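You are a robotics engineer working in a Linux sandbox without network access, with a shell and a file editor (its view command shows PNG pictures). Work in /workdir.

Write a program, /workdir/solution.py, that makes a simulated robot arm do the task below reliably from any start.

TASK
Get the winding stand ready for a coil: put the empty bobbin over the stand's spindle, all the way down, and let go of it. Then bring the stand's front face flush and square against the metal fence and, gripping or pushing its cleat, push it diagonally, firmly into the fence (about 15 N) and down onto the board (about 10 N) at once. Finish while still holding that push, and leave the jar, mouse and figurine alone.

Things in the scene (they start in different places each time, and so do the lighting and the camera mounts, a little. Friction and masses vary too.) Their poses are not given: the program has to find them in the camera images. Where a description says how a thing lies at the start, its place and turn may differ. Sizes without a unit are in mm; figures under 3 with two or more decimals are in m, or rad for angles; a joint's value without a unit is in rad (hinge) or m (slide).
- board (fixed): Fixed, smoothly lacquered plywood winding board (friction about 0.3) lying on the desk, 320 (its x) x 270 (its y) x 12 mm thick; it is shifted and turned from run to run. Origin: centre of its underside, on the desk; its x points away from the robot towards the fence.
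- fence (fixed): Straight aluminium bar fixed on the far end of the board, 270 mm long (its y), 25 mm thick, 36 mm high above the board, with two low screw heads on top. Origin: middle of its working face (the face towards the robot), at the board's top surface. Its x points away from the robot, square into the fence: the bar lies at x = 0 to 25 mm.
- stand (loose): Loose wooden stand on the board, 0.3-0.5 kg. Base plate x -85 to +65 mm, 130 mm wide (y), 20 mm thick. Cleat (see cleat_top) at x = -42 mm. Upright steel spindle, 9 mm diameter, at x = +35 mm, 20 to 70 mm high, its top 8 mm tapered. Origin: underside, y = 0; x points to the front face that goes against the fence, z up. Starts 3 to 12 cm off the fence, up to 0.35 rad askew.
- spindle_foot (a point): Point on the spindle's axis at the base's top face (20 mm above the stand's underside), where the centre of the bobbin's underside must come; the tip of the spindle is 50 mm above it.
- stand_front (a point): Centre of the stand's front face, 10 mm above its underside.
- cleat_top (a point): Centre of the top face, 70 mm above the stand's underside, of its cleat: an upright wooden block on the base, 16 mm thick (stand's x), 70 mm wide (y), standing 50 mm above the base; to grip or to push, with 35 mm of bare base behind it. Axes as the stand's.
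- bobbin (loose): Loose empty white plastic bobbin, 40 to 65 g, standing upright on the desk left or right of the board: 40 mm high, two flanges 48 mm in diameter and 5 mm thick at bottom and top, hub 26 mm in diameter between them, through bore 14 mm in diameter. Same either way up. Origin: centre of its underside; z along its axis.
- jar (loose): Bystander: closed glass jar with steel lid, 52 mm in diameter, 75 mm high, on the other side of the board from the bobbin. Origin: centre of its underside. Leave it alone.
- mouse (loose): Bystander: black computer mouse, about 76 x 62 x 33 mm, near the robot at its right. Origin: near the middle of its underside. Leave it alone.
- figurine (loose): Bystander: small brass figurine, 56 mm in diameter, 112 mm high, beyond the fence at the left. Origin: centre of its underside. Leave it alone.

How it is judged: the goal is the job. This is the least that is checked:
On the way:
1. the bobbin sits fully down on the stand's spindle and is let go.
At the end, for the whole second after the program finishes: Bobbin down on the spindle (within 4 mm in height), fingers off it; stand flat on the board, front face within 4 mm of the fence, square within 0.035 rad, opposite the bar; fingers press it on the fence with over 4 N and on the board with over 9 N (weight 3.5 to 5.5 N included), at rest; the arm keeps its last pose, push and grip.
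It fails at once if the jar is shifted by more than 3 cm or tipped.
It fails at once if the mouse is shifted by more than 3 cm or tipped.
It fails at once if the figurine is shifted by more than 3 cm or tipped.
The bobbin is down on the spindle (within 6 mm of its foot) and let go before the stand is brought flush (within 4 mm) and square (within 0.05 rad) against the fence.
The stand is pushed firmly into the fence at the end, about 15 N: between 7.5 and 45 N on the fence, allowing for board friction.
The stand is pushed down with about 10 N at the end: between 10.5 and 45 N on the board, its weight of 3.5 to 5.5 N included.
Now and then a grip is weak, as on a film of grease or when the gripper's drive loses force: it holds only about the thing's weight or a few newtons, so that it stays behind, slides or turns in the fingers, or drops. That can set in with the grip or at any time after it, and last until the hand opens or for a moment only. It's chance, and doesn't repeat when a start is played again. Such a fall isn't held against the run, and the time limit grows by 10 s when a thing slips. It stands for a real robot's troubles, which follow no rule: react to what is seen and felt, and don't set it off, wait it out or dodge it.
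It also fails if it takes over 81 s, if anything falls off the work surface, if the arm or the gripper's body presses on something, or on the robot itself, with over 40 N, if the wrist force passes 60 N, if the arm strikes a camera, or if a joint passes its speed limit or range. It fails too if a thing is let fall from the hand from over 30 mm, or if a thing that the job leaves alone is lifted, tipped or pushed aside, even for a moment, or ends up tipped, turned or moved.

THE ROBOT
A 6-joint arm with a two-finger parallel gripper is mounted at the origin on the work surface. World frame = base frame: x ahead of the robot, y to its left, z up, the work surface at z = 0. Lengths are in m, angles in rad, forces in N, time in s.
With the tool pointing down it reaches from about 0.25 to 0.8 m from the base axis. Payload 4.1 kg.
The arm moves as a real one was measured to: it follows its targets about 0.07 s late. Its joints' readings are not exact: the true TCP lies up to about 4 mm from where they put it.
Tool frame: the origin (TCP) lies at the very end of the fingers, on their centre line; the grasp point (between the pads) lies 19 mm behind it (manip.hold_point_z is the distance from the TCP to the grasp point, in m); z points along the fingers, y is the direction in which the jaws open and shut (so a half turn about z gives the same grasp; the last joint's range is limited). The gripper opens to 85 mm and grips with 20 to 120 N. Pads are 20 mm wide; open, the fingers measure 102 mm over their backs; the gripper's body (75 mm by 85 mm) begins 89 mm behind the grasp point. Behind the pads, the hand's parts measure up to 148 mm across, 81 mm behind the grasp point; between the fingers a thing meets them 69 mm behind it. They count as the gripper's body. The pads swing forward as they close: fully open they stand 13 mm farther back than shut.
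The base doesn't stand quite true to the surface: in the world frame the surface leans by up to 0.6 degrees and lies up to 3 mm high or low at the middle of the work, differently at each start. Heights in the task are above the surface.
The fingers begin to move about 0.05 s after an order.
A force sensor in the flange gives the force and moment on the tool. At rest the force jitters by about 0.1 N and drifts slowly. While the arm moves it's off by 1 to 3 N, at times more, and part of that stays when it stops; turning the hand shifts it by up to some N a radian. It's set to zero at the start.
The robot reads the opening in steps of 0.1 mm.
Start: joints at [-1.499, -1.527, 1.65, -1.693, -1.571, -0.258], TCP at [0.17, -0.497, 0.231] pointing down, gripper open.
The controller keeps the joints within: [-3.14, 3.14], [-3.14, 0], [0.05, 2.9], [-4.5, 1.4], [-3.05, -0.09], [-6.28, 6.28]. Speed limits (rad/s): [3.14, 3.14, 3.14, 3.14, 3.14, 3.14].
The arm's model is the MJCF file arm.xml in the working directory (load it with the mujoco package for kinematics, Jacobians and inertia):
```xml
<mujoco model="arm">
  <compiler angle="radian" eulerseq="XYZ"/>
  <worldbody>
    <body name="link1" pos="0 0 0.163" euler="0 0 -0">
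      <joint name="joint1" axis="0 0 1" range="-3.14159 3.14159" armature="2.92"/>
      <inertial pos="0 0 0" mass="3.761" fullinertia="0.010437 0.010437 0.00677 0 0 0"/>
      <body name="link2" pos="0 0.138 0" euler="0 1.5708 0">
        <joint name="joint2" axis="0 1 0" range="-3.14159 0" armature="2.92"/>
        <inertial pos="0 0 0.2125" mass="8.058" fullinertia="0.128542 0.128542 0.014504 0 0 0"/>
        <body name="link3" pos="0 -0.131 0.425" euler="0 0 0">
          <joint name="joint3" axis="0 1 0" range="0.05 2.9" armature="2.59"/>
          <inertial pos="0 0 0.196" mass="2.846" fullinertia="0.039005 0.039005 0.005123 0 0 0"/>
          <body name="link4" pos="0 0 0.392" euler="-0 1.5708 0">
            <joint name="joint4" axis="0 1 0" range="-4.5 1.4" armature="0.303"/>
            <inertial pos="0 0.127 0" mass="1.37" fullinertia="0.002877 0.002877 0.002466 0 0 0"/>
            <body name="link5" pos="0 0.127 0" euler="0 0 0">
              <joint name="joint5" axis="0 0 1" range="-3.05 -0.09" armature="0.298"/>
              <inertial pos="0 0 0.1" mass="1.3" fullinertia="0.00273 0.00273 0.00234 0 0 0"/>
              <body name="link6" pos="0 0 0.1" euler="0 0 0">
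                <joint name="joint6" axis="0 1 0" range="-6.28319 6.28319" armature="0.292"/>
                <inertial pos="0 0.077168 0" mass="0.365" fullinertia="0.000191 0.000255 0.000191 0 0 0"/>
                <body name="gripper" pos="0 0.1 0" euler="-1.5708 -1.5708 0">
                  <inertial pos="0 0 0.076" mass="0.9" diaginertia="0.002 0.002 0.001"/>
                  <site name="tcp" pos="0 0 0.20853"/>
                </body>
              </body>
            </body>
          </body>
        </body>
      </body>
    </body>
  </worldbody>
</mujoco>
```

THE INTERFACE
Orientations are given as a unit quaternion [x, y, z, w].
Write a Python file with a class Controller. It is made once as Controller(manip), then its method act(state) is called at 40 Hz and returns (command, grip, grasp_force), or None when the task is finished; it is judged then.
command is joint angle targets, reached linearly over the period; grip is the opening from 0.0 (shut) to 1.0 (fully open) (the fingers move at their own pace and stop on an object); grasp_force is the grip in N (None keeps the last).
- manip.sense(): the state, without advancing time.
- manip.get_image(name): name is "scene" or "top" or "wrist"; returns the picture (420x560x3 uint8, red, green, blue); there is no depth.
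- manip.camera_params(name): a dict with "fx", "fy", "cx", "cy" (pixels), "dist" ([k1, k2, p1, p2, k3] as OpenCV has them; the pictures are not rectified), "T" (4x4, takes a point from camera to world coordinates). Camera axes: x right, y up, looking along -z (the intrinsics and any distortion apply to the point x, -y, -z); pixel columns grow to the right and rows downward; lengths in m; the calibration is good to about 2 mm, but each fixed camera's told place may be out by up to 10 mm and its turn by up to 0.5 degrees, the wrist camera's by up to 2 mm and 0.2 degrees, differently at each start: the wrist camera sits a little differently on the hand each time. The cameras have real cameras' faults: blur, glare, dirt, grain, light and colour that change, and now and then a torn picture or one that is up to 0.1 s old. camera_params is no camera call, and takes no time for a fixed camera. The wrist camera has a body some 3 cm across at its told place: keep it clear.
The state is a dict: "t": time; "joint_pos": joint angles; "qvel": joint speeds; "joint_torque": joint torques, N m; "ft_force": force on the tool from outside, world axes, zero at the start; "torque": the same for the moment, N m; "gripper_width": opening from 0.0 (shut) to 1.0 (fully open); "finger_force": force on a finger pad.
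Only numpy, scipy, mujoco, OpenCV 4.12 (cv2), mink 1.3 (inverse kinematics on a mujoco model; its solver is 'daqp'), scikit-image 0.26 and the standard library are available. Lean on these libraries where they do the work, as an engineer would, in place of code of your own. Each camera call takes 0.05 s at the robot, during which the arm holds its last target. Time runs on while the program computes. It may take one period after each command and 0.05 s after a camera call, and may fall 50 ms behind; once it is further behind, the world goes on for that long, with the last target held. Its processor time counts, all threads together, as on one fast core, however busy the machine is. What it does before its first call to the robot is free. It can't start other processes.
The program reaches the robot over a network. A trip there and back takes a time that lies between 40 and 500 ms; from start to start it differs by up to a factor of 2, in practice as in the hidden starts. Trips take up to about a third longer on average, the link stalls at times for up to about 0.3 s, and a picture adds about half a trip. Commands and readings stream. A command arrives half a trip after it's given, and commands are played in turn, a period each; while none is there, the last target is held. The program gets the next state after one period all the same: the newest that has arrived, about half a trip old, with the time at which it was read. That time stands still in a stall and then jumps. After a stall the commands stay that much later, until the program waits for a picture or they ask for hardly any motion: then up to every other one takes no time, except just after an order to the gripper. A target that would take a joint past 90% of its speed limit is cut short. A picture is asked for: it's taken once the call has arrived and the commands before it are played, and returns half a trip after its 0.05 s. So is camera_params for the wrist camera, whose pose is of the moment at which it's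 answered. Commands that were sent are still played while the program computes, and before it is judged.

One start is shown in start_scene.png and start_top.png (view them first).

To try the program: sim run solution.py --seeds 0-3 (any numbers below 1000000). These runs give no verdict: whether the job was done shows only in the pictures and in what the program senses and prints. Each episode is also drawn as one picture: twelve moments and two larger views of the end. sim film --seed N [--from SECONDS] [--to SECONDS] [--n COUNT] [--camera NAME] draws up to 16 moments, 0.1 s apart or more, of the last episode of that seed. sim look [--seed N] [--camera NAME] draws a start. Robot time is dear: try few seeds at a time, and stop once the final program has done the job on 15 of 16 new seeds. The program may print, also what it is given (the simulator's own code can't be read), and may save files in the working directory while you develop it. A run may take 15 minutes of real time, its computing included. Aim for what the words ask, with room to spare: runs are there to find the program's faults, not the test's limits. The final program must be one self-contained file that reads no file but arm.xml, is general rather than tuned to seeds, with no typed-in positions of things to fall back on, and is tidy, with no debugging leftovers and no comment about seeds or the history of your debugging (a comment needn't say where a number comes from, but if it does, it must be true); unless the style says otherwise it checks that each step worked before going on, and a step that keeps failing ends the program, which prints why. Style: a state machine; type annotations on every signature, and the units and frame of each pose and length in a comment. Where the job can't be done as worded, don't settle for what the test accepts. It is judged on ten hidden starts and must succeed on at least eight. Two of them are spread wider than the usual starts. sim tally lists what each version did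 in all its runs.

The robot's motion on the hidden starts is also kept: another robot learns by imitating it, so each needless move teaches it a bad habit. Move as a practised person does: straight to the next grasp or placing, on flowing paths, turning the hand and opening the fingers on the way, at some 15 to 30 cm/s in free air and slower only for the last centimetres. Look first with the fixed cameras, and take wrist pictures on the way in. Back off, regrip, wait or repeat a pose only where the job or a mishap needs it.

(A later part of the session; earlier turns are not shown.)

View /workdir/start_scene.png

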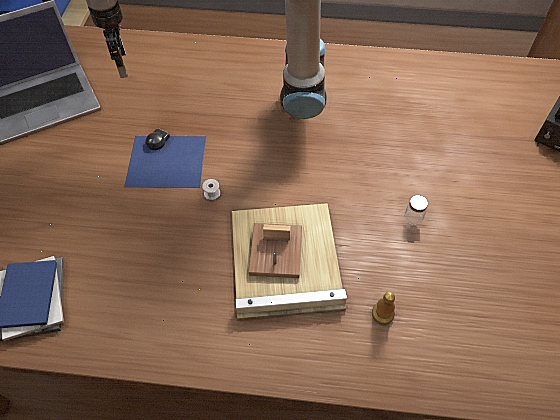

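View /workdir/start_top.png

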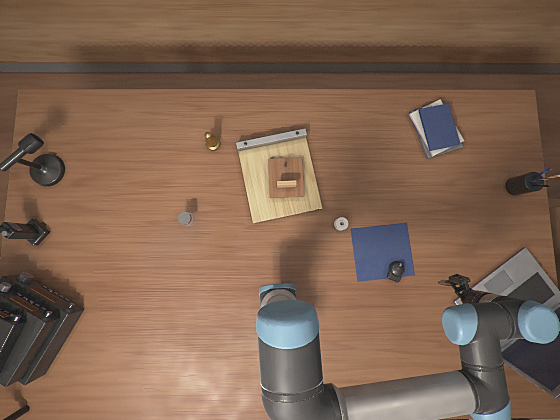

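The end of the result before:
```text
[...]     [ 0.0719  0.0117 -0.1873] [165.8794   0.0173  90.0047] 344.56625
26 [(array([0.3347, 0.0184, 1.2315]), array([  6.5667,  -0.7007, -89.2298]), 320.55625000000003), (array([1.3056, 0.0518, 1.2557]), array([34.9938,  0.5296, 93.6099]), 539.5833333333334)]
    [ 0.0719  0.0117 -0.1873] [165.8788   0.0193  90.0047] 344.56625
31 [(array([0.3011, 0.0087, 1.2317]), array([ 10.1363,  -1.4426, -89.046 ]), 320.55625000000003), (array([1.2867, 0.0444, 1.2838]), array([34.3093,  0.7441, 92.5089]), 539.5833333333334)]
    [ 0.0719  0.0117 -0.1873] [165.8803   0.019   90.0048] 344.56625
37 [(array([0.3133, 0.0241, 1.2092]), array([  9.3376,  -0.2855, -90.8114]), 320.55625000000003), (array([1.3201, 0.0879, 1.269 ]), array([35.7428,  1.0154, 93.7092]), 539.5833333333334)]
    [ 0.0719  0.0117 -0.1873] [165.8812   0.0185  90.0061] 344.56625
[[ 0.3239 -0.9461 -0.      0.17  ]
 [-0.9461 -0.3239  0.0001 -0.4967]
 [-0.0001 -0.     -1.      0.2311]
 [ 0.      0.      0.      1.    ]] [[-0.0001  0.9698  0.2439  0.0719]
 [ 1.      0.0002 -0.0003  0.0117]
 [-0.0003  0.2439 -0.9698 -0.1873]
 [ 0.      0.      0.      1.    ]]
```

```bash
cd /workdir; cat > dev/vis.py <<'E'
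from __future__ import annotations
from dataclasses import dataclass
import cv2, numpy as np
from scipy import ndimage
cv2.setNumThreads(1)
Array=np.ndarray
BOARD_TOP=0.012
CUES={'light':(0.3,0.5,0.2),'blue':(0,0,1.),'grey':(-1.,0,1.),'pale':(-1.,2.,0.)}
def rot(yaw):
    c,s=np.cos(yaw),np.sin(yaw); return np.array([[c,-s,0],[s,c,0],[0,0,1.]])
class Picture:
    def __init__(s,image,params,T):
        s.K=np.array([[params['fx'],0,params['cx']],[0,params['fy'],params['cy']],[0,0,1.]]); s.dist=np.asarray(params['dist'],float)
        s.R=T[:3,:3]*[1,-1,-1]; s.eye=T[:3,3].copy()
        s.image=image
        s.log=np.log(cv2.medianBlur(image,3).astype(np.float32)+20)
    def project(s,p):
        q=(p-s.eye)@s.R; x,y=q[...,0]/q[...,2],q[...,1]/q[...,2]; k1,k2,p1,p2,k3=s.dist
        r2=np.minimum(x*x+y*y,1.3); g=1+r2*(k1+r2*(k2+r2*k3))
        return np.stack([s.K[0,0]*(x*g+2*p1*x*y+p2*(r2+2*x*x))+s.K[0,2], s.K[1,1]*(y*g+p1*(r2+2*y*y)+2*p2*x*y)+s.K[1,2]],-1)
    def slopes(s,corner,shape,cell,z,cue):
        # plan view
        key=np.stack(np.meshgrid(corner[0]+cell*np.arange(shape[0]),corner[1]+cell*np.arange(shape[1]),[z],indexing='ij'),-1)[:,:,0]
        uv=s.project(key).astype(np.float32)
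        plan=cv2.remap(s.log@np.float32(CUES[cue]),uv,None,cv2.INTER_LINEAR,borderMode=cv2.BORDER_REPLICATE)
        plan=cv2.GaussianBlur(plan,(0,0),0.8)
        gx,gy=np.gradient(plan); m=np.hypot(gx,gy); m=np.hypot(m,3*np.median(m)+1e-3)
        return gx/m,gy/m
def line(a,b,n,cue,count,w=1.):
    t=(np.arange(count)+.5)/count
    return [(np.array(a)+(np.array(b)-a)*k,np.array(n)*1.,cue,w) for k in t]
def ring(c,r,sign,cue,count,w=1.):
    a=np.arange(count)*2*np.pi/count; d=np.stack([np.cos(a),np.sin(a),0*a],1)
    return [(np.array(c)+r*k,sign*k,cue,w) for k in d]
def sides(x0,x1,hy):
    return [((x1,-hy),(x1,hy),(1,0,0)),((x0,-hy),(x0,hy),(-1,0,0)),((x0,hy),(x1,hy),(0,1,0)),((x0,-hy),(x1,-hy),(0,-1,0))]
def fence(eye):
    o=[]
    for (a,b,n),c in zip(sides(0,.025,.135),(16,16,2,2)): o+=line((*a,.036),(*b,.036),-np.array(n),'grey',c)
    for y in(-.1,.1): o+=ring((.0125,y,.038),.006,1,'light',8)
    return o
def stand(eye):
    o=[]
    for a,b,n in sides(-.085,.065,.065):
        z=0 if np.dot(eye[:2]-a,n[:2])>0 else .02
        o+=line((*a,z),(*b,z),n,'pale',10)
    for (a,b,n),c in zip(sides(-.05,-.034,.035),(7,7,2,2)): o+=line((*a,.07),(*b,.07),-np.array(n),'pale',c)
    return o
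def bobbin(eye):
    return ring((0,0,.04),.024,-1,'blue',20)+ring((0,0,.04),.007,1,'blue',12)
def figurine(eye):
    return ring((0,0,.008),.028,-1,'brass',20)
def mouse(eye):
    return ring((0,0,.012),.033,1,'light',20)
CUES['brass']=(0,1.,-1.)
def votes(pic,model,centre,reach,yaws,cell,size):
    n=np.round(np.array(reach)/cell).astype(int); pad=int(size/cell)+2
    corner=centre[:2]-(n+pad)*cell; shape=2*(n+pad)+1; f={}
    out=np.zeros((len(yaws),*(2*n+1)),np.float32)
    for k,yaw in enumerate(yaws):
        R=rot(yaw); m=model((pic.eye-centre)@R)
        P=np.array([e[0] for e in m])@R.T; N=(np.array([e[1] for e in m])@R.T).tolist(); I=(np.round(P[:,:2]/cell).astype(int)+pad).tolist()
        for e,(i,j),nn in zip(m,I,N):
            key=(e[0][2],e[2])
            if key not in f: f[key]=pic.slopes(corner,shape,cell,centre[2]+key[0],key[1])
            gx,gy=f[key]; w=np.s_[i:i+2*n[0]+1,j:j+2*n[1]+1]
            out[k]+=gx[w]*nn[0]+gy[w]*nn[1]
        out[k]/=len(m)
    return out
def search(pics,model,centre,reach,yaws,cell,size,slack):
    centre=np.array(centre,float)
    V=[votes(p,model,centre,reach,yaws,cell,size) for p in pics]; r=int(slack/cell)
    tot=sum(ndimage.maximum_filter(v,(3,2*r+1,2*r+1)) for v in V)/len(V)
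    k,i,j=np.unravel_index(tot.argmax(),tot.shape); res=[]
    for v in V:
        lo=np.maximum([k-1,i-r,j-r],0); w=v[lo[0]:k+2,lo[1]:i+r+1,lo[2]:j+r+1]
        a,b,c=lo+np.unravel_index(w.argmax(),w.shape)
        res.append([centre[0]+(b-v.shape[1]//2)*cell,centre[1]+(c-v.shape[2]//2)*cell,centre[2],yaws[a],w.max()])
    t=tot.copy(); 
    if len(yaws)>60: t[np.abs((yaws-yaws[k]+np.pi)%(2*np.pi)-np.pi)<.5]=0
    else: t[:,max(0,i-15):i+15,max(0,j-15):j+15]=0
    return np.array(res),tot.max(),t.max()
E
cat > dev/t1.py <<'E'
import sys,pickle,time; sys.path.insert(0,'dev')
from vis import *
np.set_printoptions(precision=3,suppress=True,linewidth=170)
base=pickle.load(open('data/s_0.pkl','rb'))
import os
out=[]
for s in range(40):
    real=os.path.exists(f'data/s_{s}.pkl')
    d=pickle.load(open(f'data/s_{s}.pkl','rb')) if real else {c:(base[c][0],cv2.imread(f'data/look_{c}_{s}.png')[...,::-1].copy()) for c in('top','scene')}
    t=time.process_time()
    pics=[Picture(d[c][1],d[c][0],d[c][0]['T']) for c in('top','scene')]
    F,a,a2=search(pics,fence,(.65,0,.012),(.2,.25),np.arange(-.7,.7,.035),.003,.14,.018 if real else .05)
    f=F.mean(0)
    for p,k in zip(pics,F): p.eye[:2]+=f[:2]-k[:2]
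    c=f[:3]+rot(f[3])@[-.14,0,0]
    S,b,b2=search(pics,stand,c,(.12,.12),np.arange(-np.pi,np.pi,.06),.003,.11,.006)
    B,e,e2=search(pics,bobbin,(.52,0,0),(.28,.52),np.zeros(1),.003,.03,.009 if real else .015)
    G,g,g2=search(pics,figurine,(.75,.25,0),(.2,.25),np.zeros(1),.003,.03,.012)
    M,m,m2=search(pics,mouse,(.3,-.3,0),(.15,.2),np.zeros(1),.003,.04,.015)
    print(s,'F',f[[0,1,3]],'%.2f %.2f'%(a,a2),'S',S.mean(0)[[0,1,3]],'%.2f %.2f'%(b,b2),'B',B.mean(0)[:2],'%.2f %.2f'%(e,e2),'G',G.mean(0)[:2],'%.2f %.2f'%(g,g2),'M',M.mean(0)[:2],'%.2f %.2f'%(m,m2),'%.2fs'%(time.process_time()-t), F[0,:2]-F[1,:2] if real else '')
    p=pics[0]; im=cv2.resize(p.image[...,::-1],None,fx=1.4,fy=1.4)
    for mod,P in((fence,F),(stand,S),(bobbin,B),(figurine,G),(mouse,M)):
        P=P[0]; pts=np.array([e[0] for e in mod((p.eye-P[:3])@rot(P[3]))])@rot(P[3]).T+P[:3]
        for u in p.project(pts): cv2.circle(im,tuple(np.round(u*1.4).astype(int)),1,(0,255,0),-1)
    out.append(im[126:406,210:602])
for k in range(2): cv2.imwrite(f'pics/m{k}.png',np.vstack([np.hstack(out[k*20+i*5:k*20+i*5+5]) for i in range(4)]))
E
python dev/t1.py
```

```text
0 F [ 0.68  -0.098 -0.28 ] 0.94 0.52 S [ 0.539 -0.038  1.238] 0.89 0.59 B [ 0.535 -0.358] 0.96 0.46 G [0.689 0.325] 0.84 0.35 M [ 0.231 -0.383] 0.71 0.49 0.55s [ 0.018 -0.003]
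1 F [0.647 0.06  0.263] 0.92 0.92 S [ 0.492  0.007 -2.632] 0.90 0.62 B [0.481 0.43 ] 0.94 0.50 G [0.717 0.315] 0.72 0.45 M [ 0.285 -0.375] 0.76 0.47 0.45s 
2 F [ 0.655  0.05  -0.245] 0.93 0.93 S [ 0.528  0.122 -0.382] 0.76 0.59 B [ 0.568 -0.315] 0.94 0.53 G [0.724 0.28 ] 0.77 0.35 M [ 0.286 -0.339] 0.70 0.41 0.46s 
3 F [0.68  0.023 0.035] 0.96 0.96 S [0.546 0.006 1.778] 0.78 0.52 B [0.414 0.348] 0.97 0.61 G [0.741 0.274] 0.90 0.39 M [ 0.327 -0.435] 0.80 0.51 0.42s 
4 F [ 0.668 -0.11  -0.245] 0.95 0.95 S [ 0.498 -0.104  2.648] 0.90 0.64 B [0.582 0.312] 0.96 0.64 G [0.7   0.242] 0.86 0.39 M [ 0.346 -0.357] 0.78 0.48 0.43s 
5 F [ 0.665 -0.042 -0.122] 0.93 0.93 S [0.52  0.01  2.558] 0.90 0.62 B [ 0.428 -0.24 ] 0.97 0.60 G [0.748 0.299] 0.84 0.39 M [ 0.231 -0.354] 0.73 0.39 0.43s 
6 F [ 0.663 -0.043 -0.07 ] 0.92 0.53 S [ 0.479 -0.064 -1.702] 0.76 0.47 B [ 0.448 -0.221] 0.96 0.49 G [0.75  0.286] 0.58 0.35 M [ 0.268 -0.435] 0.72 0.41 0.42s [-0.009 -0.003]
7 F [ 0.633 -0.044 -0.14 ] 0.94 0.94 S [ 0.519  0.    -0.172] 0.77 0.56 B [0.497 0.244] 0.97 0.66 G [0.726 0.273] 0.91 0.58 M [ 0.257 -0.417] 0.82 0.56 0.42s 
8 F [0.722 0.03  0.14 ] 0.94 0.94 S [0.582 0.049 0.278] 0.64 0.51 B [0.367 0.282] 0.98 0.66 G [0.716 0.311] 0.88 0.50 M [ 0.244 -0.378] 0.83 0.53 0.43s 
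9 F [0.639 0.022 0.175] 0.89 0.89 S [0.529 0.048 1.808] 0.82 0.55 B [ 0.391 -0.411] 0.91 0.56 G [0.735 0.279] 0.65 0.38 M [ 0.273 -0.387] 0.67 0.48 0.41s 
10 F [ 0.609 -0.081 -0.21 ] 0.94 0.94 S [ 0.54  -0.023  1.118] 0.76 0.51 B [0.438 0.251] 0.97 0.64 G [0.679 0.279] 0.85 0.31 M [ 0.288 -0.402] 0.78 0.47 0.42s 
11 F [ 0.581 -0.153 -0.28 ] 0.93 0.93 S [ 0.442 -0.143 -1.222] 0.88 0.61 B [0.493 0.209] 0.97 0.61 G [0.732 0.259] 0.56 0.29 M [ 0.226 -0.412] 0.68 0.50 0.42s 
12 F [ 0.59  -0.045 -0.21 ] 0.96 0.96 S [0.434 0.029 1.598] 0.87 0.73 B [ 0.535 -0.396] 0.96 0.69 G [0.778 0.28 ] 0.77 0.46 M [ 0.323 -0.327] 0.76 0.55 0.42s 
13 F [ 0.565  0.138 -0.14 ] 0.91 0.54 S [ 0.442  0.167 -0.082] 0.55 0.50 B [ 0.391 -0.275] 0.95 0.55 G [0.744 0.295] 0.61 0.31 M [ 0.266 -0.343] 0.78 0.42 0.40s [0.015 0.006]
14 F [ 0.593 -0.071  0.193] 0.92 0.92 S [ 0.439 -0.108  1.238] 0.83 0.58 B [0.472 0.396] 0.92 0.61 G [0.702 0.295] 0.77 0.33 M [ 0.314 -0.389] 0.78 0.56 0.40s 
15 F [ 0.692 -0.046 -0.262] 0.95 0.95 S [ 0.552  0.042 -0.142] 0.69 0.53 B [0.418 0.272] 0.98 0.59 G [0.754 0.299] 0.89 0.42 M [ 0.315 -0.405] 0.78 0.67 0.42s 
16 F [ 0.677  0.017 -0.052] 0.90 0.90 S [0.54  0.001 3.068] 0.81 0.54 B [ 0.417 -0.227] 0.97 0.57 G [0.722 0.289] 0.68 0.34 M [ 0.279 -0.366] 0.71 0.45 0.40s 
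17 F [ 0.617 -0.022 -0.07 ] 0.97 0.97 S [0.504 0.013 0.068] 0.73 0.60 B [0.48  0.372] 0.96 0.66 G [0.711 0.262] 0.90 0.41 M [ 0.294 -0.394] 0.65 0.41 0.38s 
18 F [ 0.638  0.048 -0.245] 0.96 0.57 S [0.484 0.133 1.508] 0.66 0.48 B [0.504 0.375] 0.90 0.51 G [0.663 0.259] 0.74 0.39 M [ 0.27  -0.387] 0.78 0.44 0.39s [-0.006  0.   ]
19 F [ 0.639 -0.088 -0.245] 0.95 0.95 S [ 0.525 -0.026  0.878] 0.91 0.68 B [0.517 0.315] 0.97 0.53 G [0.684 0.31 ] 0.89 0.38 M [ 0.251 -0.363] 0.84 0.57 0.40s 
20 F [ 0.647 -0.065  0.035] 0.96 0.96 S [ 0.518 -0.087  1.508] 0.79 0.58 B [ 0.576 -0.289] 0.97 0.52 G [0.681 0.289] 0.86 0.38 M [ 0.3   -0.411] 0.84 0.44 0.42s 
21 F [ 0.596  0.024 -0.245] 0.92 0.54 S [0.499 0.094 1.328] 0.77 0.52 B [ 0.474 -0.36 ] 0.96 0.58 G [0.682 0.282] 0.60 0.39 M [ 0.301 -0.384] 0.75 0.45 0.44s [0.012 0.006]
22 F [0.659 0.015 0.088] 0.95 0.95 S [ 0.526  0.027 -0.322] 0.79 0.59 B [0.469 0.209] 0.98 0.60 G [0.69  0.315] 0.85 0.47 M [ 0.288 -0.396] 0.81 0.50 0.42s 
23 F [ 0.686  0.046 -0.245] 0.95 0.95 S [0.562 0.095 1.538] 0.86 0.64 B [ 0.5   -0.363] 0.97 0.61 G [0.742 0.289] 0.91 0.44 M [ 0.289 -0.383] 0.78 0.45 0.44s 
24 F [ 0.581 -0.093 -0.017] 0.96 0.96 S [ 0.477 -0.121  1.628] 0.88 0.58 B [ 0.472 -0.412] 0.96 0.63 G [0.693 0.255] 0.85 0.38 M [ 0.277 -0.399] 0.68 0.57 0.42s 
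25 F [ 0.639 -0.154 -0.087] 0.84 0.84 S [ 0.521 -0.181 -1.282] 0.71 0.50 B [0.373 0.24 ] 0.98 0.56 G [0.729 0.261] 0.66 0.31 M [ 0.232 -0.332] 0.73 0.48 0.43s 
26 F [ 0.607 -0.099  0.123] 0.94 0.57 S [ 0.447 -0.16  -2.692] 0.82 0.50 B [0.585 0.413] 0.95 0.52 G [0.706 0.318] 0.89 0.35 M [ 0.317 -0.351] 0.82 0.49 0.44s [-0.021 -0.006]
27 F [ 0.725 -0.085 -0.122] 0.93 0.93 S [ 0.609 -0.029  0.098] 0.84 0.60 B [ 0.518 -0.378] 0.90 0.66 G [0.772 0.296] 0.89 0.46 M [ 0.279 -0.436] 0.82 0.51 0.43s 
28 F [ 0.583  0.087 -0.262] 0.95 0.95 S [0.459 0.155 2.408] 0.83 0.61 B [ 0.448 -0.227] 0.98 0.63 G [0.77  0.308] 0.87 0.42 M [ 0.291 -0.449] 0.73 0.63 0.43s 
29 F [ 0.613 -0.085 -0.122] 0.95 0.95 S [ 0.481 -0.067  1.238] 0.84 0.58 B [0.53  0.227] 0.98 0.62 G [0.777 0.334] 0.68 0.40 M [ 0.237 -0.427] 0.78 0.54 0.40s 
30 F [ 0.695 -0.048  0.07 ] 0.97 0.97 S [ 0.554 -0.065  2.918] 0.90 0.59 B [ 0.469 -0.364] 0.97 0.62 G [0.685 0.304] 0.87 0.39 M [ 0.31  -0.389] 0.78 0.48 0.43s 
31 F [ 0.62  -0.074 -0.017] 0.90 0.55 S [ 0.483 -0.055 -0.082] 0.64 0.51 B [0.504 0.332] 0.92 0.50 G [0.782 0.316] 0.67 0.33 M [ 0.24  -0.349] 0.78 0.48 0.44s [0.018 0.009]
32 F [ 0.625 -0.045 -0.087] 0.95 0.95 S [ 0.458 -0.025 -1.162] 0.79 0.55 B [0.528 0.357] 0.97 0.64 G [0.756 0.305] 0.68 0.41 M [ 0.318 -0.44 ] 0.72 0.48 0.42s 
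33 F [ 0.727 -0.012 -0.157] 0.95 0.95 S [0.543 0.001 1.688] 0.87 0.62 B [0.502 0.358] 0.95 0.64 G [0.746 0.247] 0.79 0.36 M [ 0.254 -0.346] 0.81 0.44 0.43s 
34 F [ 0.592 -0.002  0.088] 0.93 0.93 S [0.436 0.006 1.808] 0.72 0.51 B [0.46  0.267] 0.96 0.57 G [0.681 0.224] 0.81 0.38 M [ 0.257 -0.405] 0.77 0.50 0.41s 
35 F [ 0.691  0.059 -0.087] 0.95 0.95 S [0.548 0.114 2.978] 0.71 0.45 B [0.462 0.267] 0.97 0.60 G [0.659 0.334] 0.86 0.41 M [ 0.261 -0.43 ] 0.73 0.52 0.42s 
36 F [ 0.645  0.041 -0.07 ] 0.94 0.94 S [ 0.53   0.047 -1.432] 0.80 0.57 B [ 0.559 -0.219] 0.97 0.59 G [0.752 0.321] 0.73 0.44 M [ 0.291 -0.406] 0.78 0.52 0.41s 
37 F [ 0.601 -0.081  0.105] 0.96 0.57 S [ 0.494 -0.102 -1.252] 0.82 0.57 B [ 0.409 -0.344] 0.94 0.55 G [0.72  0.302] 0.86 0.39 M [ 0.307 -0.357] 0.76 0.48 0.39s [0.003 0.   ]
38 F [ 0.689 -0.056  0.088] 0.92 0.92 S [ 0.539 -0.116 -3.052] 0.79 0.55 B [0.433 0.336] 0.96 0.60 G [0.766 0.268] 0.80 0.40 M [ 0.27  -0.369] 0.77 0.62 0.41s 
39 F [ 0.653  0.054 -0.087] 0.93 0.93 S [0.559 0.105 1.508] 0.73 0.53 B [0.345 0.307] 0.97 0.61 G [0.764 0.316] 0.88 0.39 M [ 0.249 -0.381] 0.74 0.45 0.41s
```

View /workdir/pics/m0.png

View /workdir/pics/m1.png

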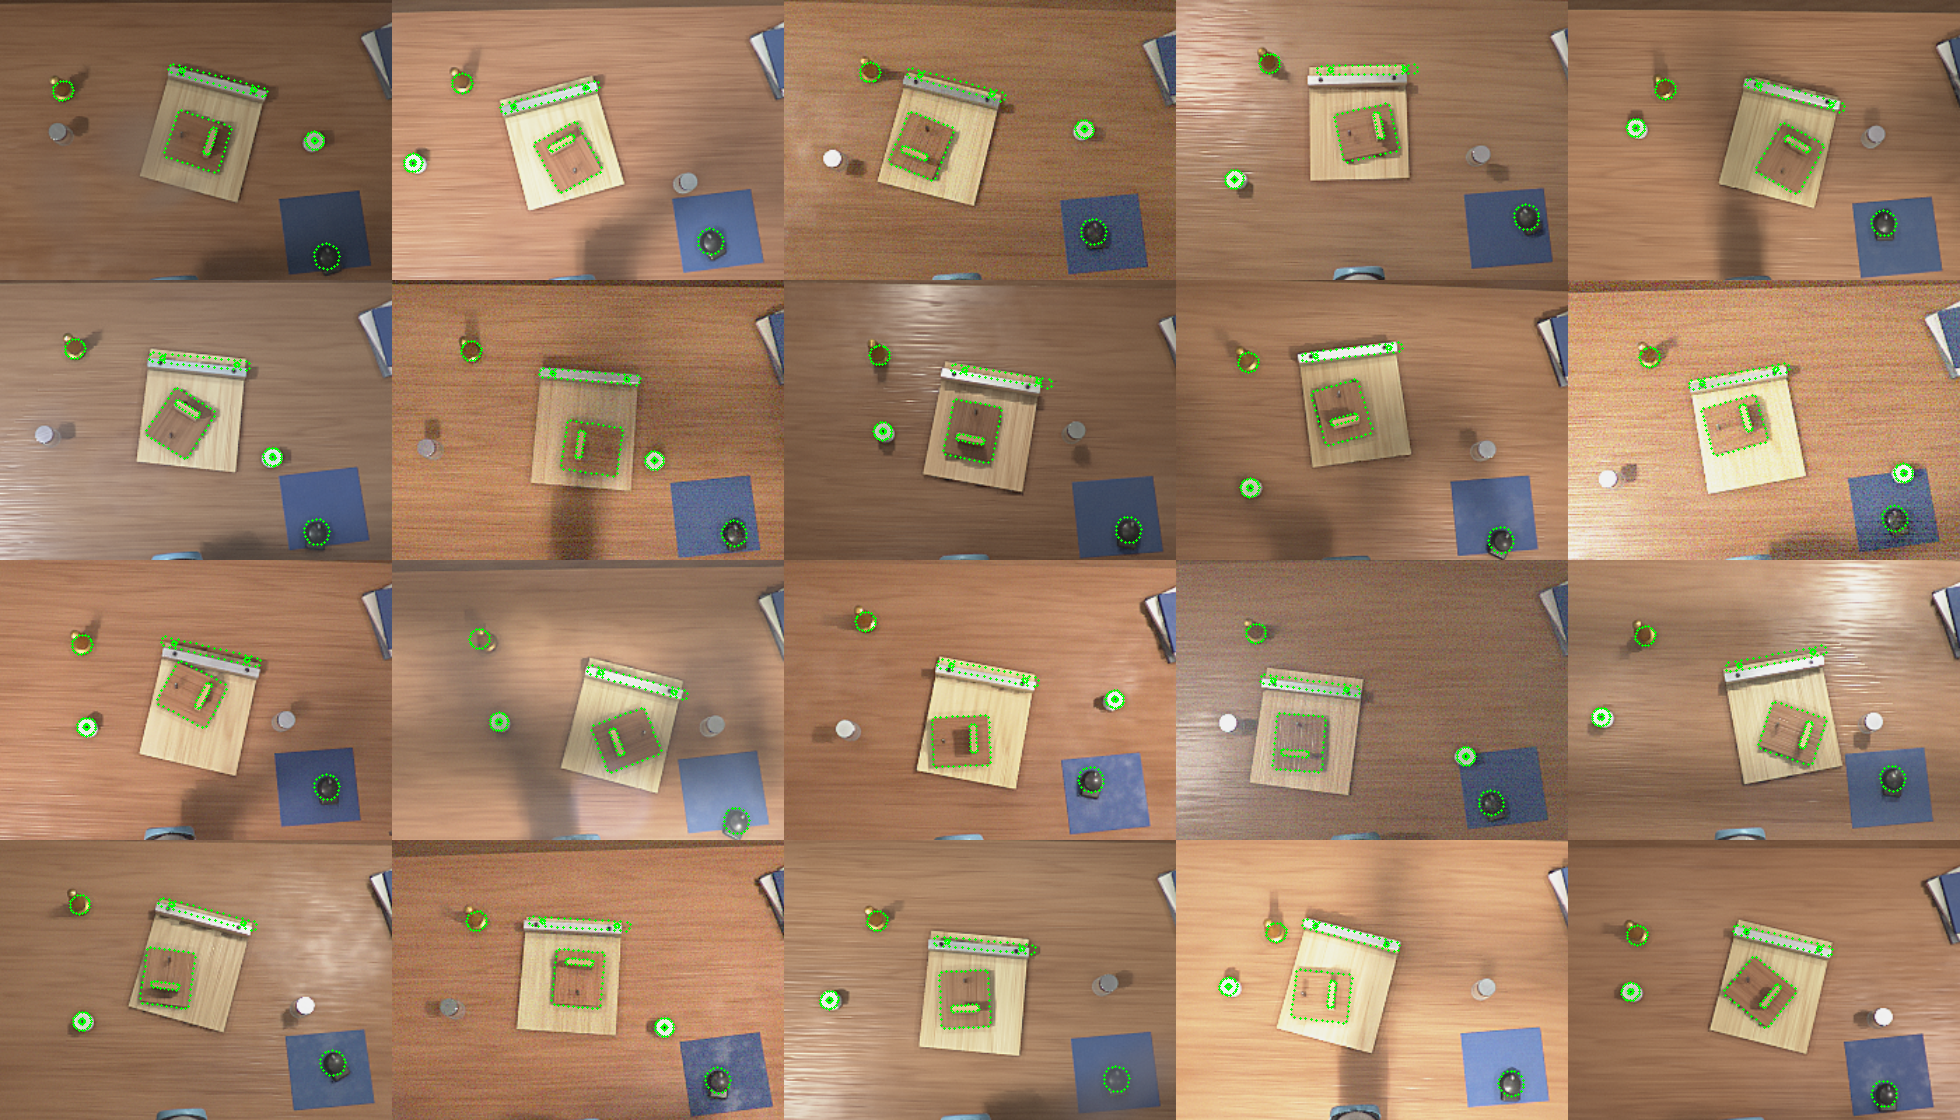

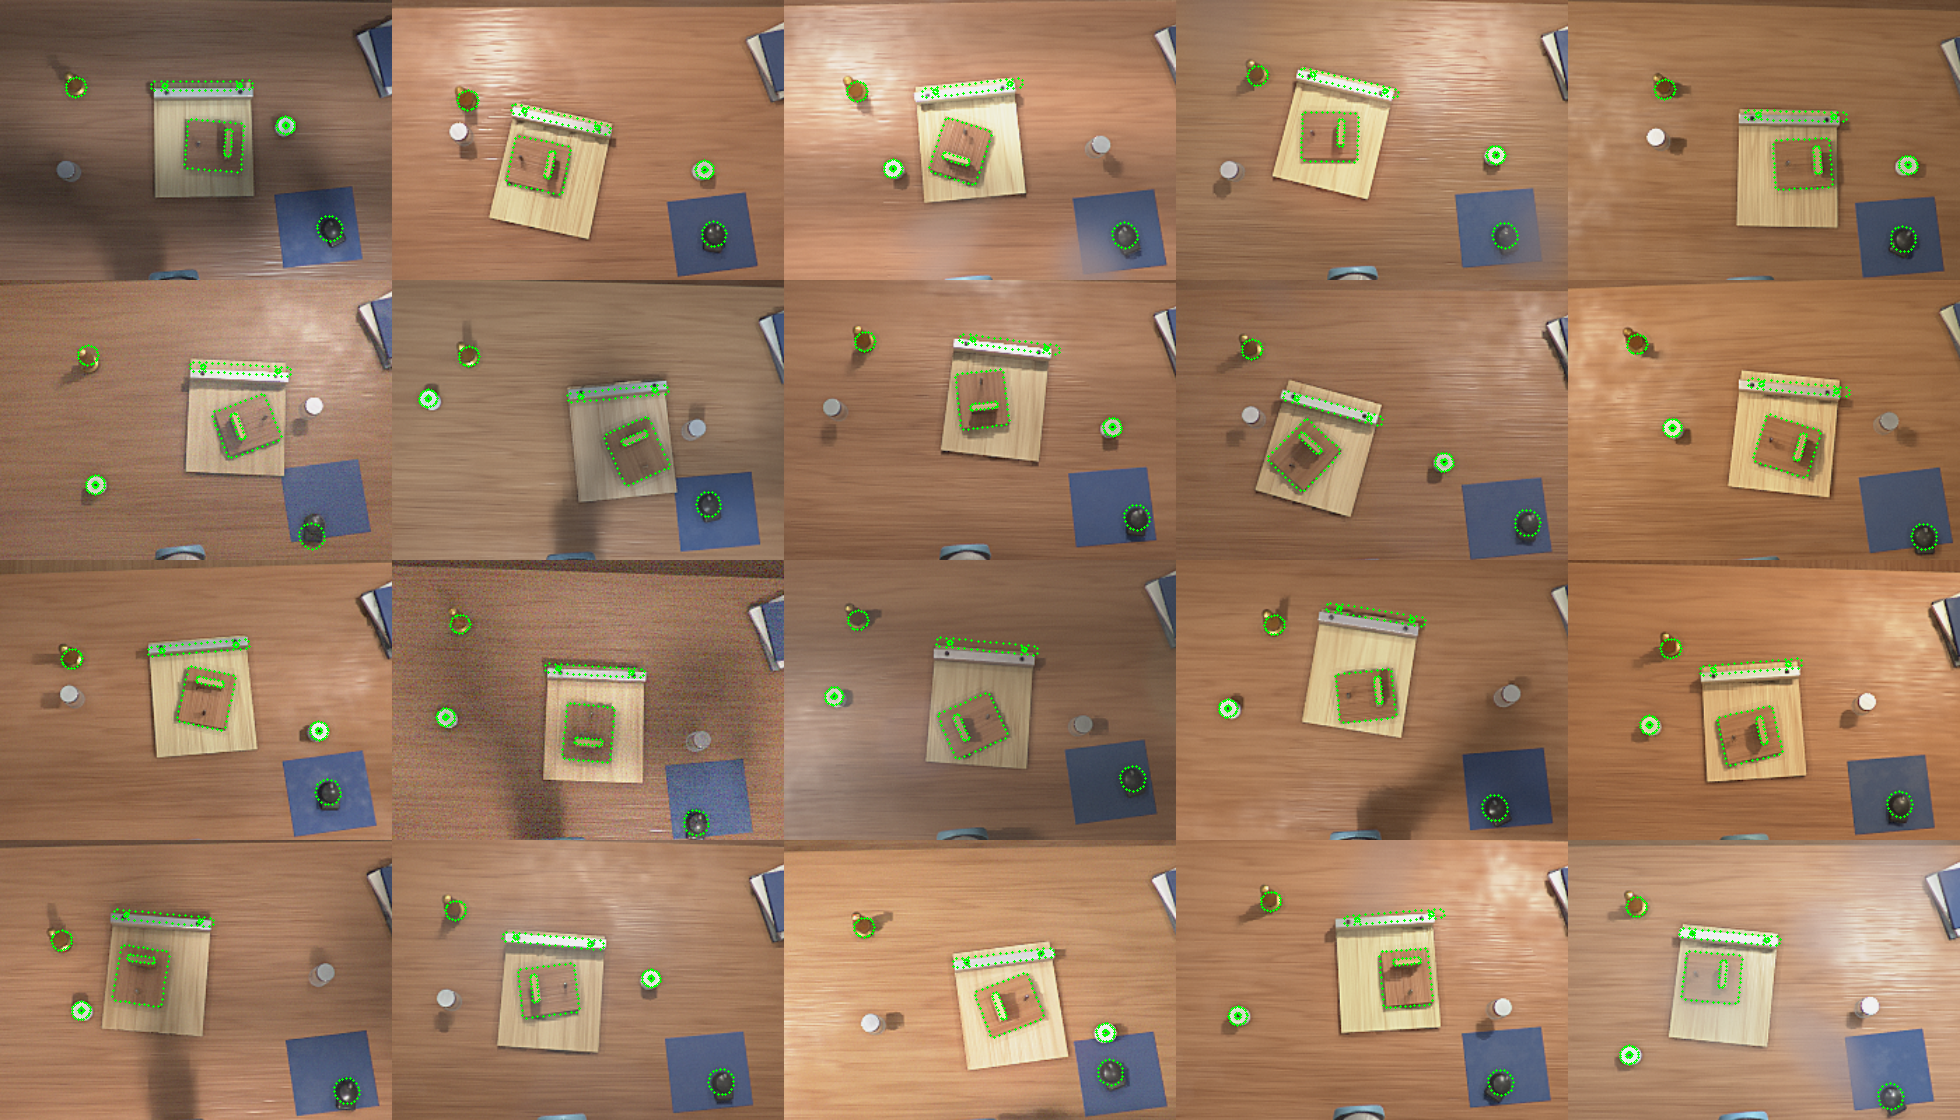

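```bash
cd /workdir; cat dev/vis.py > dev/probe1.py; cat >> dev/probe1.py <<'E'
import mujoco, mink, pickle
from scipy.interpolate import BSpline
DT=.025
def wrap(a): return (a+np.pi)%(2*np.pi)-np.pi
class Controller:
    def __init__(s,m):
        s.m=m; s.model=mujoco.MjModel.from_xml_path('arm.xml'); s.cfg=mink.Configuration(s.model); s.d=mujoco.MjData(s.model)
        s.task=mink.FrameTask('tcp','site',1.,.3); s.log=[]; s.pics=[]; s.g=s.run(); s.grip=1.; s.force=25.; s.tag=''
    def fk(s,q):
        s.d.qpos[:]=q; mujoco.mj_kinematics(s.model,s.d); T=np.eye(4); T[:3,:3]=s.d.site_xmat[0].reshape(3,3); T[:3,3]=s.d.site_xpos[0]; return T
    def cmd(s,p):
        s.p=np.array(p); T=np.eye(4); T[:3,:3]=rot(p[3])*[1,-1,-1]; T[:3,3]=p[:3]; s.task.set_target(mink.SE3.from_matrix(T))
        for _ in range(2): s.cfg.integrate_inplace(mink.solve_ik(s.cfg,[s.task],1.,'daqp',1e-9,limits=[]),1.)
        return s.cfg.q.copy(),s.grip,s.force
    def hold(s,t):
        for _ in range(int(t/DT)): yield s.cmd(s.p)
    def go(s,pts,v=.26,stop=None):
        P=np.array([s.p,*pts]); k=min(2,len(P)-1); kn=np.r_[[0]*k,np.linspace(0,1,len(P)-k+1),[1]*k]
        X=BSpline(kn,P,k)(np.linspace(0,1,300)); ds=np.linalg.norm(np.diff(X,axis=0)*[1,1,1,.17],axis=1); S=np.cumsum(ds)-ds/2
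        V=np.minimum(v,np.sqrt(1.6*np.minimum(S,ds.sum()-S))); t=np.r_[0,np.cumsum(ds/V)]
        tt=np.arange(-2*DT,t[-1]+3*DT,DT); Y=ndimage.uniform_filter1d(np.stack([np.interp(tt,t,x) for x in X.T],1),5,axis=0,mode='nearest')
        for y in Y:
            if stop and stop(): return
            yield s.cmd(y)
    def wrist(s):
        yield from s.hold(.25)
        im=s.m.get_image('wrist'); st=s.m.sense(); T=s.fk(st['joint_pos']); s.pics.append((s.tag,im,s.wp,T@s.mount,T,st,s.p.copy(),dict(s.est)))
        return Picture(im,s.wp,T@s.mount)
    def act(s,st):
        s.st=st; c=next(s.g,None); s.log.append((s.tag,st,s.p.copy(),s.fk(st['joint_pos'])))
        if c is None: pickle.dump((s.log,s.pics),open('/workdir/data/last.pkl','wb'))
        return c
    def run(s):
        m=s.m; q=s.st['joint_pos']; s.cfg.update(q); T=s.fk(q); s.p=np.r_[T[:3,3],np.arctan2(T[1,0],T[0,0])]
        s.wp=m.camera_params('wrist'); s.mount=np.linalg.inv(T)@s.wp['T']
        pics=[Picture(m.get_image(c),m.camera_params(c),m.camera_params(c)['T']) for c in('top','scene')]
        F,a,a2=search(pics,fence,(.65,0,.012),(.2,.25),np.arange(-.7,.7,.035),.003,.14,.018); f=F.mean(0)
        for p,k in zip(pics,F): p.eye[:2]+=f[:2]-k[:2]
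        S=search(pics,stand,f[:3]+rot(f[3])@[-.14,0,0],(.12,.12),np.arange(-np.pi,np.pi,.06),.003,.11,.006)[0].mean(0)
        B=search(pics,bobbin,(.52,0,0),(.28,.52),np.zeros(1),.003,.03,.009)[0].mean(0); s.est=dict(F=f,S=S,B=B)
        yaw=wrap(2*(S[3]+np.pi/2))/2; s.tag='tob'; s.grip=.88
        yield from s.go([[*B[:2],.2,yaw],[*B[:2],.11,yaw]])
        p=yield from s.wrist(); r=search([p],bobbin,B[:3],(.03,.03),np.zeros(1),.0007,.03,0); print(B,r); B=r[0][0]
        s.tag='pick'; yield from s.go([[*B[:2],.06,yaw],[*B[:2],.015,yaw]],.15); s.grip=0; yield from s.hold(.8)
        sp=S[:3]+rot(S[3])@[.035,0,.02]; h=sp-rot(yaw)@[.025,0,0]; s.tag='carry'
        yield from s.go([[*B[:2],.15,yaw],[*h[:2],.15,yaw]])
        p=yield from s.wrist(); r=search([p],stand,S[:3],(.025,.025),S[3]+np.arange(-.08,.08,.01),.001,.11,0); print(S,r); S=r[0][0]
        sp=S[:3]+rot(S[3])@[.035,0,.02]; s.tag='thread'
        yield from s.go([[*sp[:2],.13,yaw],[*sp[:2],.11,yaw]]); yield from s.wrist(); f0=s.st['ft_force']
        yield from s.go([[*sp[:2],.055,yaw]],.03,lambda:s.st['ft_force'][2]-f0[2]>6)
        yield from s.go([[*sp[:2],.038,yaw]],.008,lambda:s.st['ft_force'][2]-f0[2]>4)
        yield from s.hold(.5); s.grip=.8; s.tag='rel'; yield from s.hold(.5)
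        c=S[:3]+rot(S[3])@[-.042,0,0]; yaw+=wrap(2*(S[3]+np.pi/2-yaw))/2
        yield from s.go([[*sp[:2],.12,yaw],[*c[:2],.12,yaw]]); s.grip=.5
        p=yield from s.wrist(); s.tag='cleat'
        yield from s.go([[*c[:2],.044,yaw]],.12); s.grip=0; s.force=30; yield from s.hold(.8)
        p=yield from s.wrist(); s.tag='lift'
        yield from s.go([[*c[:2],.052,yaw]]); yield from s.hold(.5)
        dy=wrap(f[3]-S[3]); g=f[:3]+rot(f[3])@[-.107-.05,0,0]; s.tag='turn'
        yield from s.go([[*(g-rot(f[3])@[.02,0,0])[:2],.052,yaw+dy]],.15)
        yield from s.go([[*(g+rot(f[3])@[.025,0,0])[:2],.052,yaw+dy]],.15)
        p=yield from s.wrist(); r=search([p],fence,f[:3],(.025,.025),f[3]+np.arange(-.05,.05,.005),.001,.14,0); print(f,r); f=r[0][0]
        yield from s.hold(.3); f0=s.st['ft_force']; s.tag='down'
        yield from s.go([s.p-[0,0,.015,0]],.004,lambda:s.st['ft_force'][2]-f0[2]>13); s.tag='holdd'; yield from s.hold(1.5)
        s.tag='push'; n=rot(f[3])[:,0]
        yield from s.go([s.p+np.r_[n*.045,0]],.005,lambda:(f0-s.st['ft_force'])@n>15); s.tag='holdp'; yield from s.hold(2.5)
        yield from s.wrist()
E
sim run dev/probe1.py --seeds 0; cp data/last.pkl data/p1_0.pkl
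```

```text
seed 0: ran (35.53 s, 0.4 s of it while the program computed)
  peaks (forces smoothed over 0.04 s; joint_speed as a share of its limit): {'wrist_N': 53.47, 'joint_speed': 0.28}
  printed:
    [ 0.535      -0.3585      0.          0.          0.94494146] (array([[ 0.5399    , -0.3627    ,  0.        ,  0.        ,  0.91465199]]), np.float32(0.914652), np.float32(0.23759778))
    [ 0.53945224 -0.03931021  0.012       1.23840735  0.88634202] (array([[ 0.54545224, -0.04131021,  0.012     ,  1.21840735,  0.78809083]]), np.float32(0.7880908), np.float32(0.5412089))
    [ 0.68       -0.0975      0.012      -0.28        0.94395509] (array([[ 0.694     , -0.0735    ,  0.012     , -0.235     ,  0.31976292]]), np.float32(0.31976292), np.float32(0.30369055))
seed 0 drawn, picture: /workdir/pics/film_9_0.png
1 run
```

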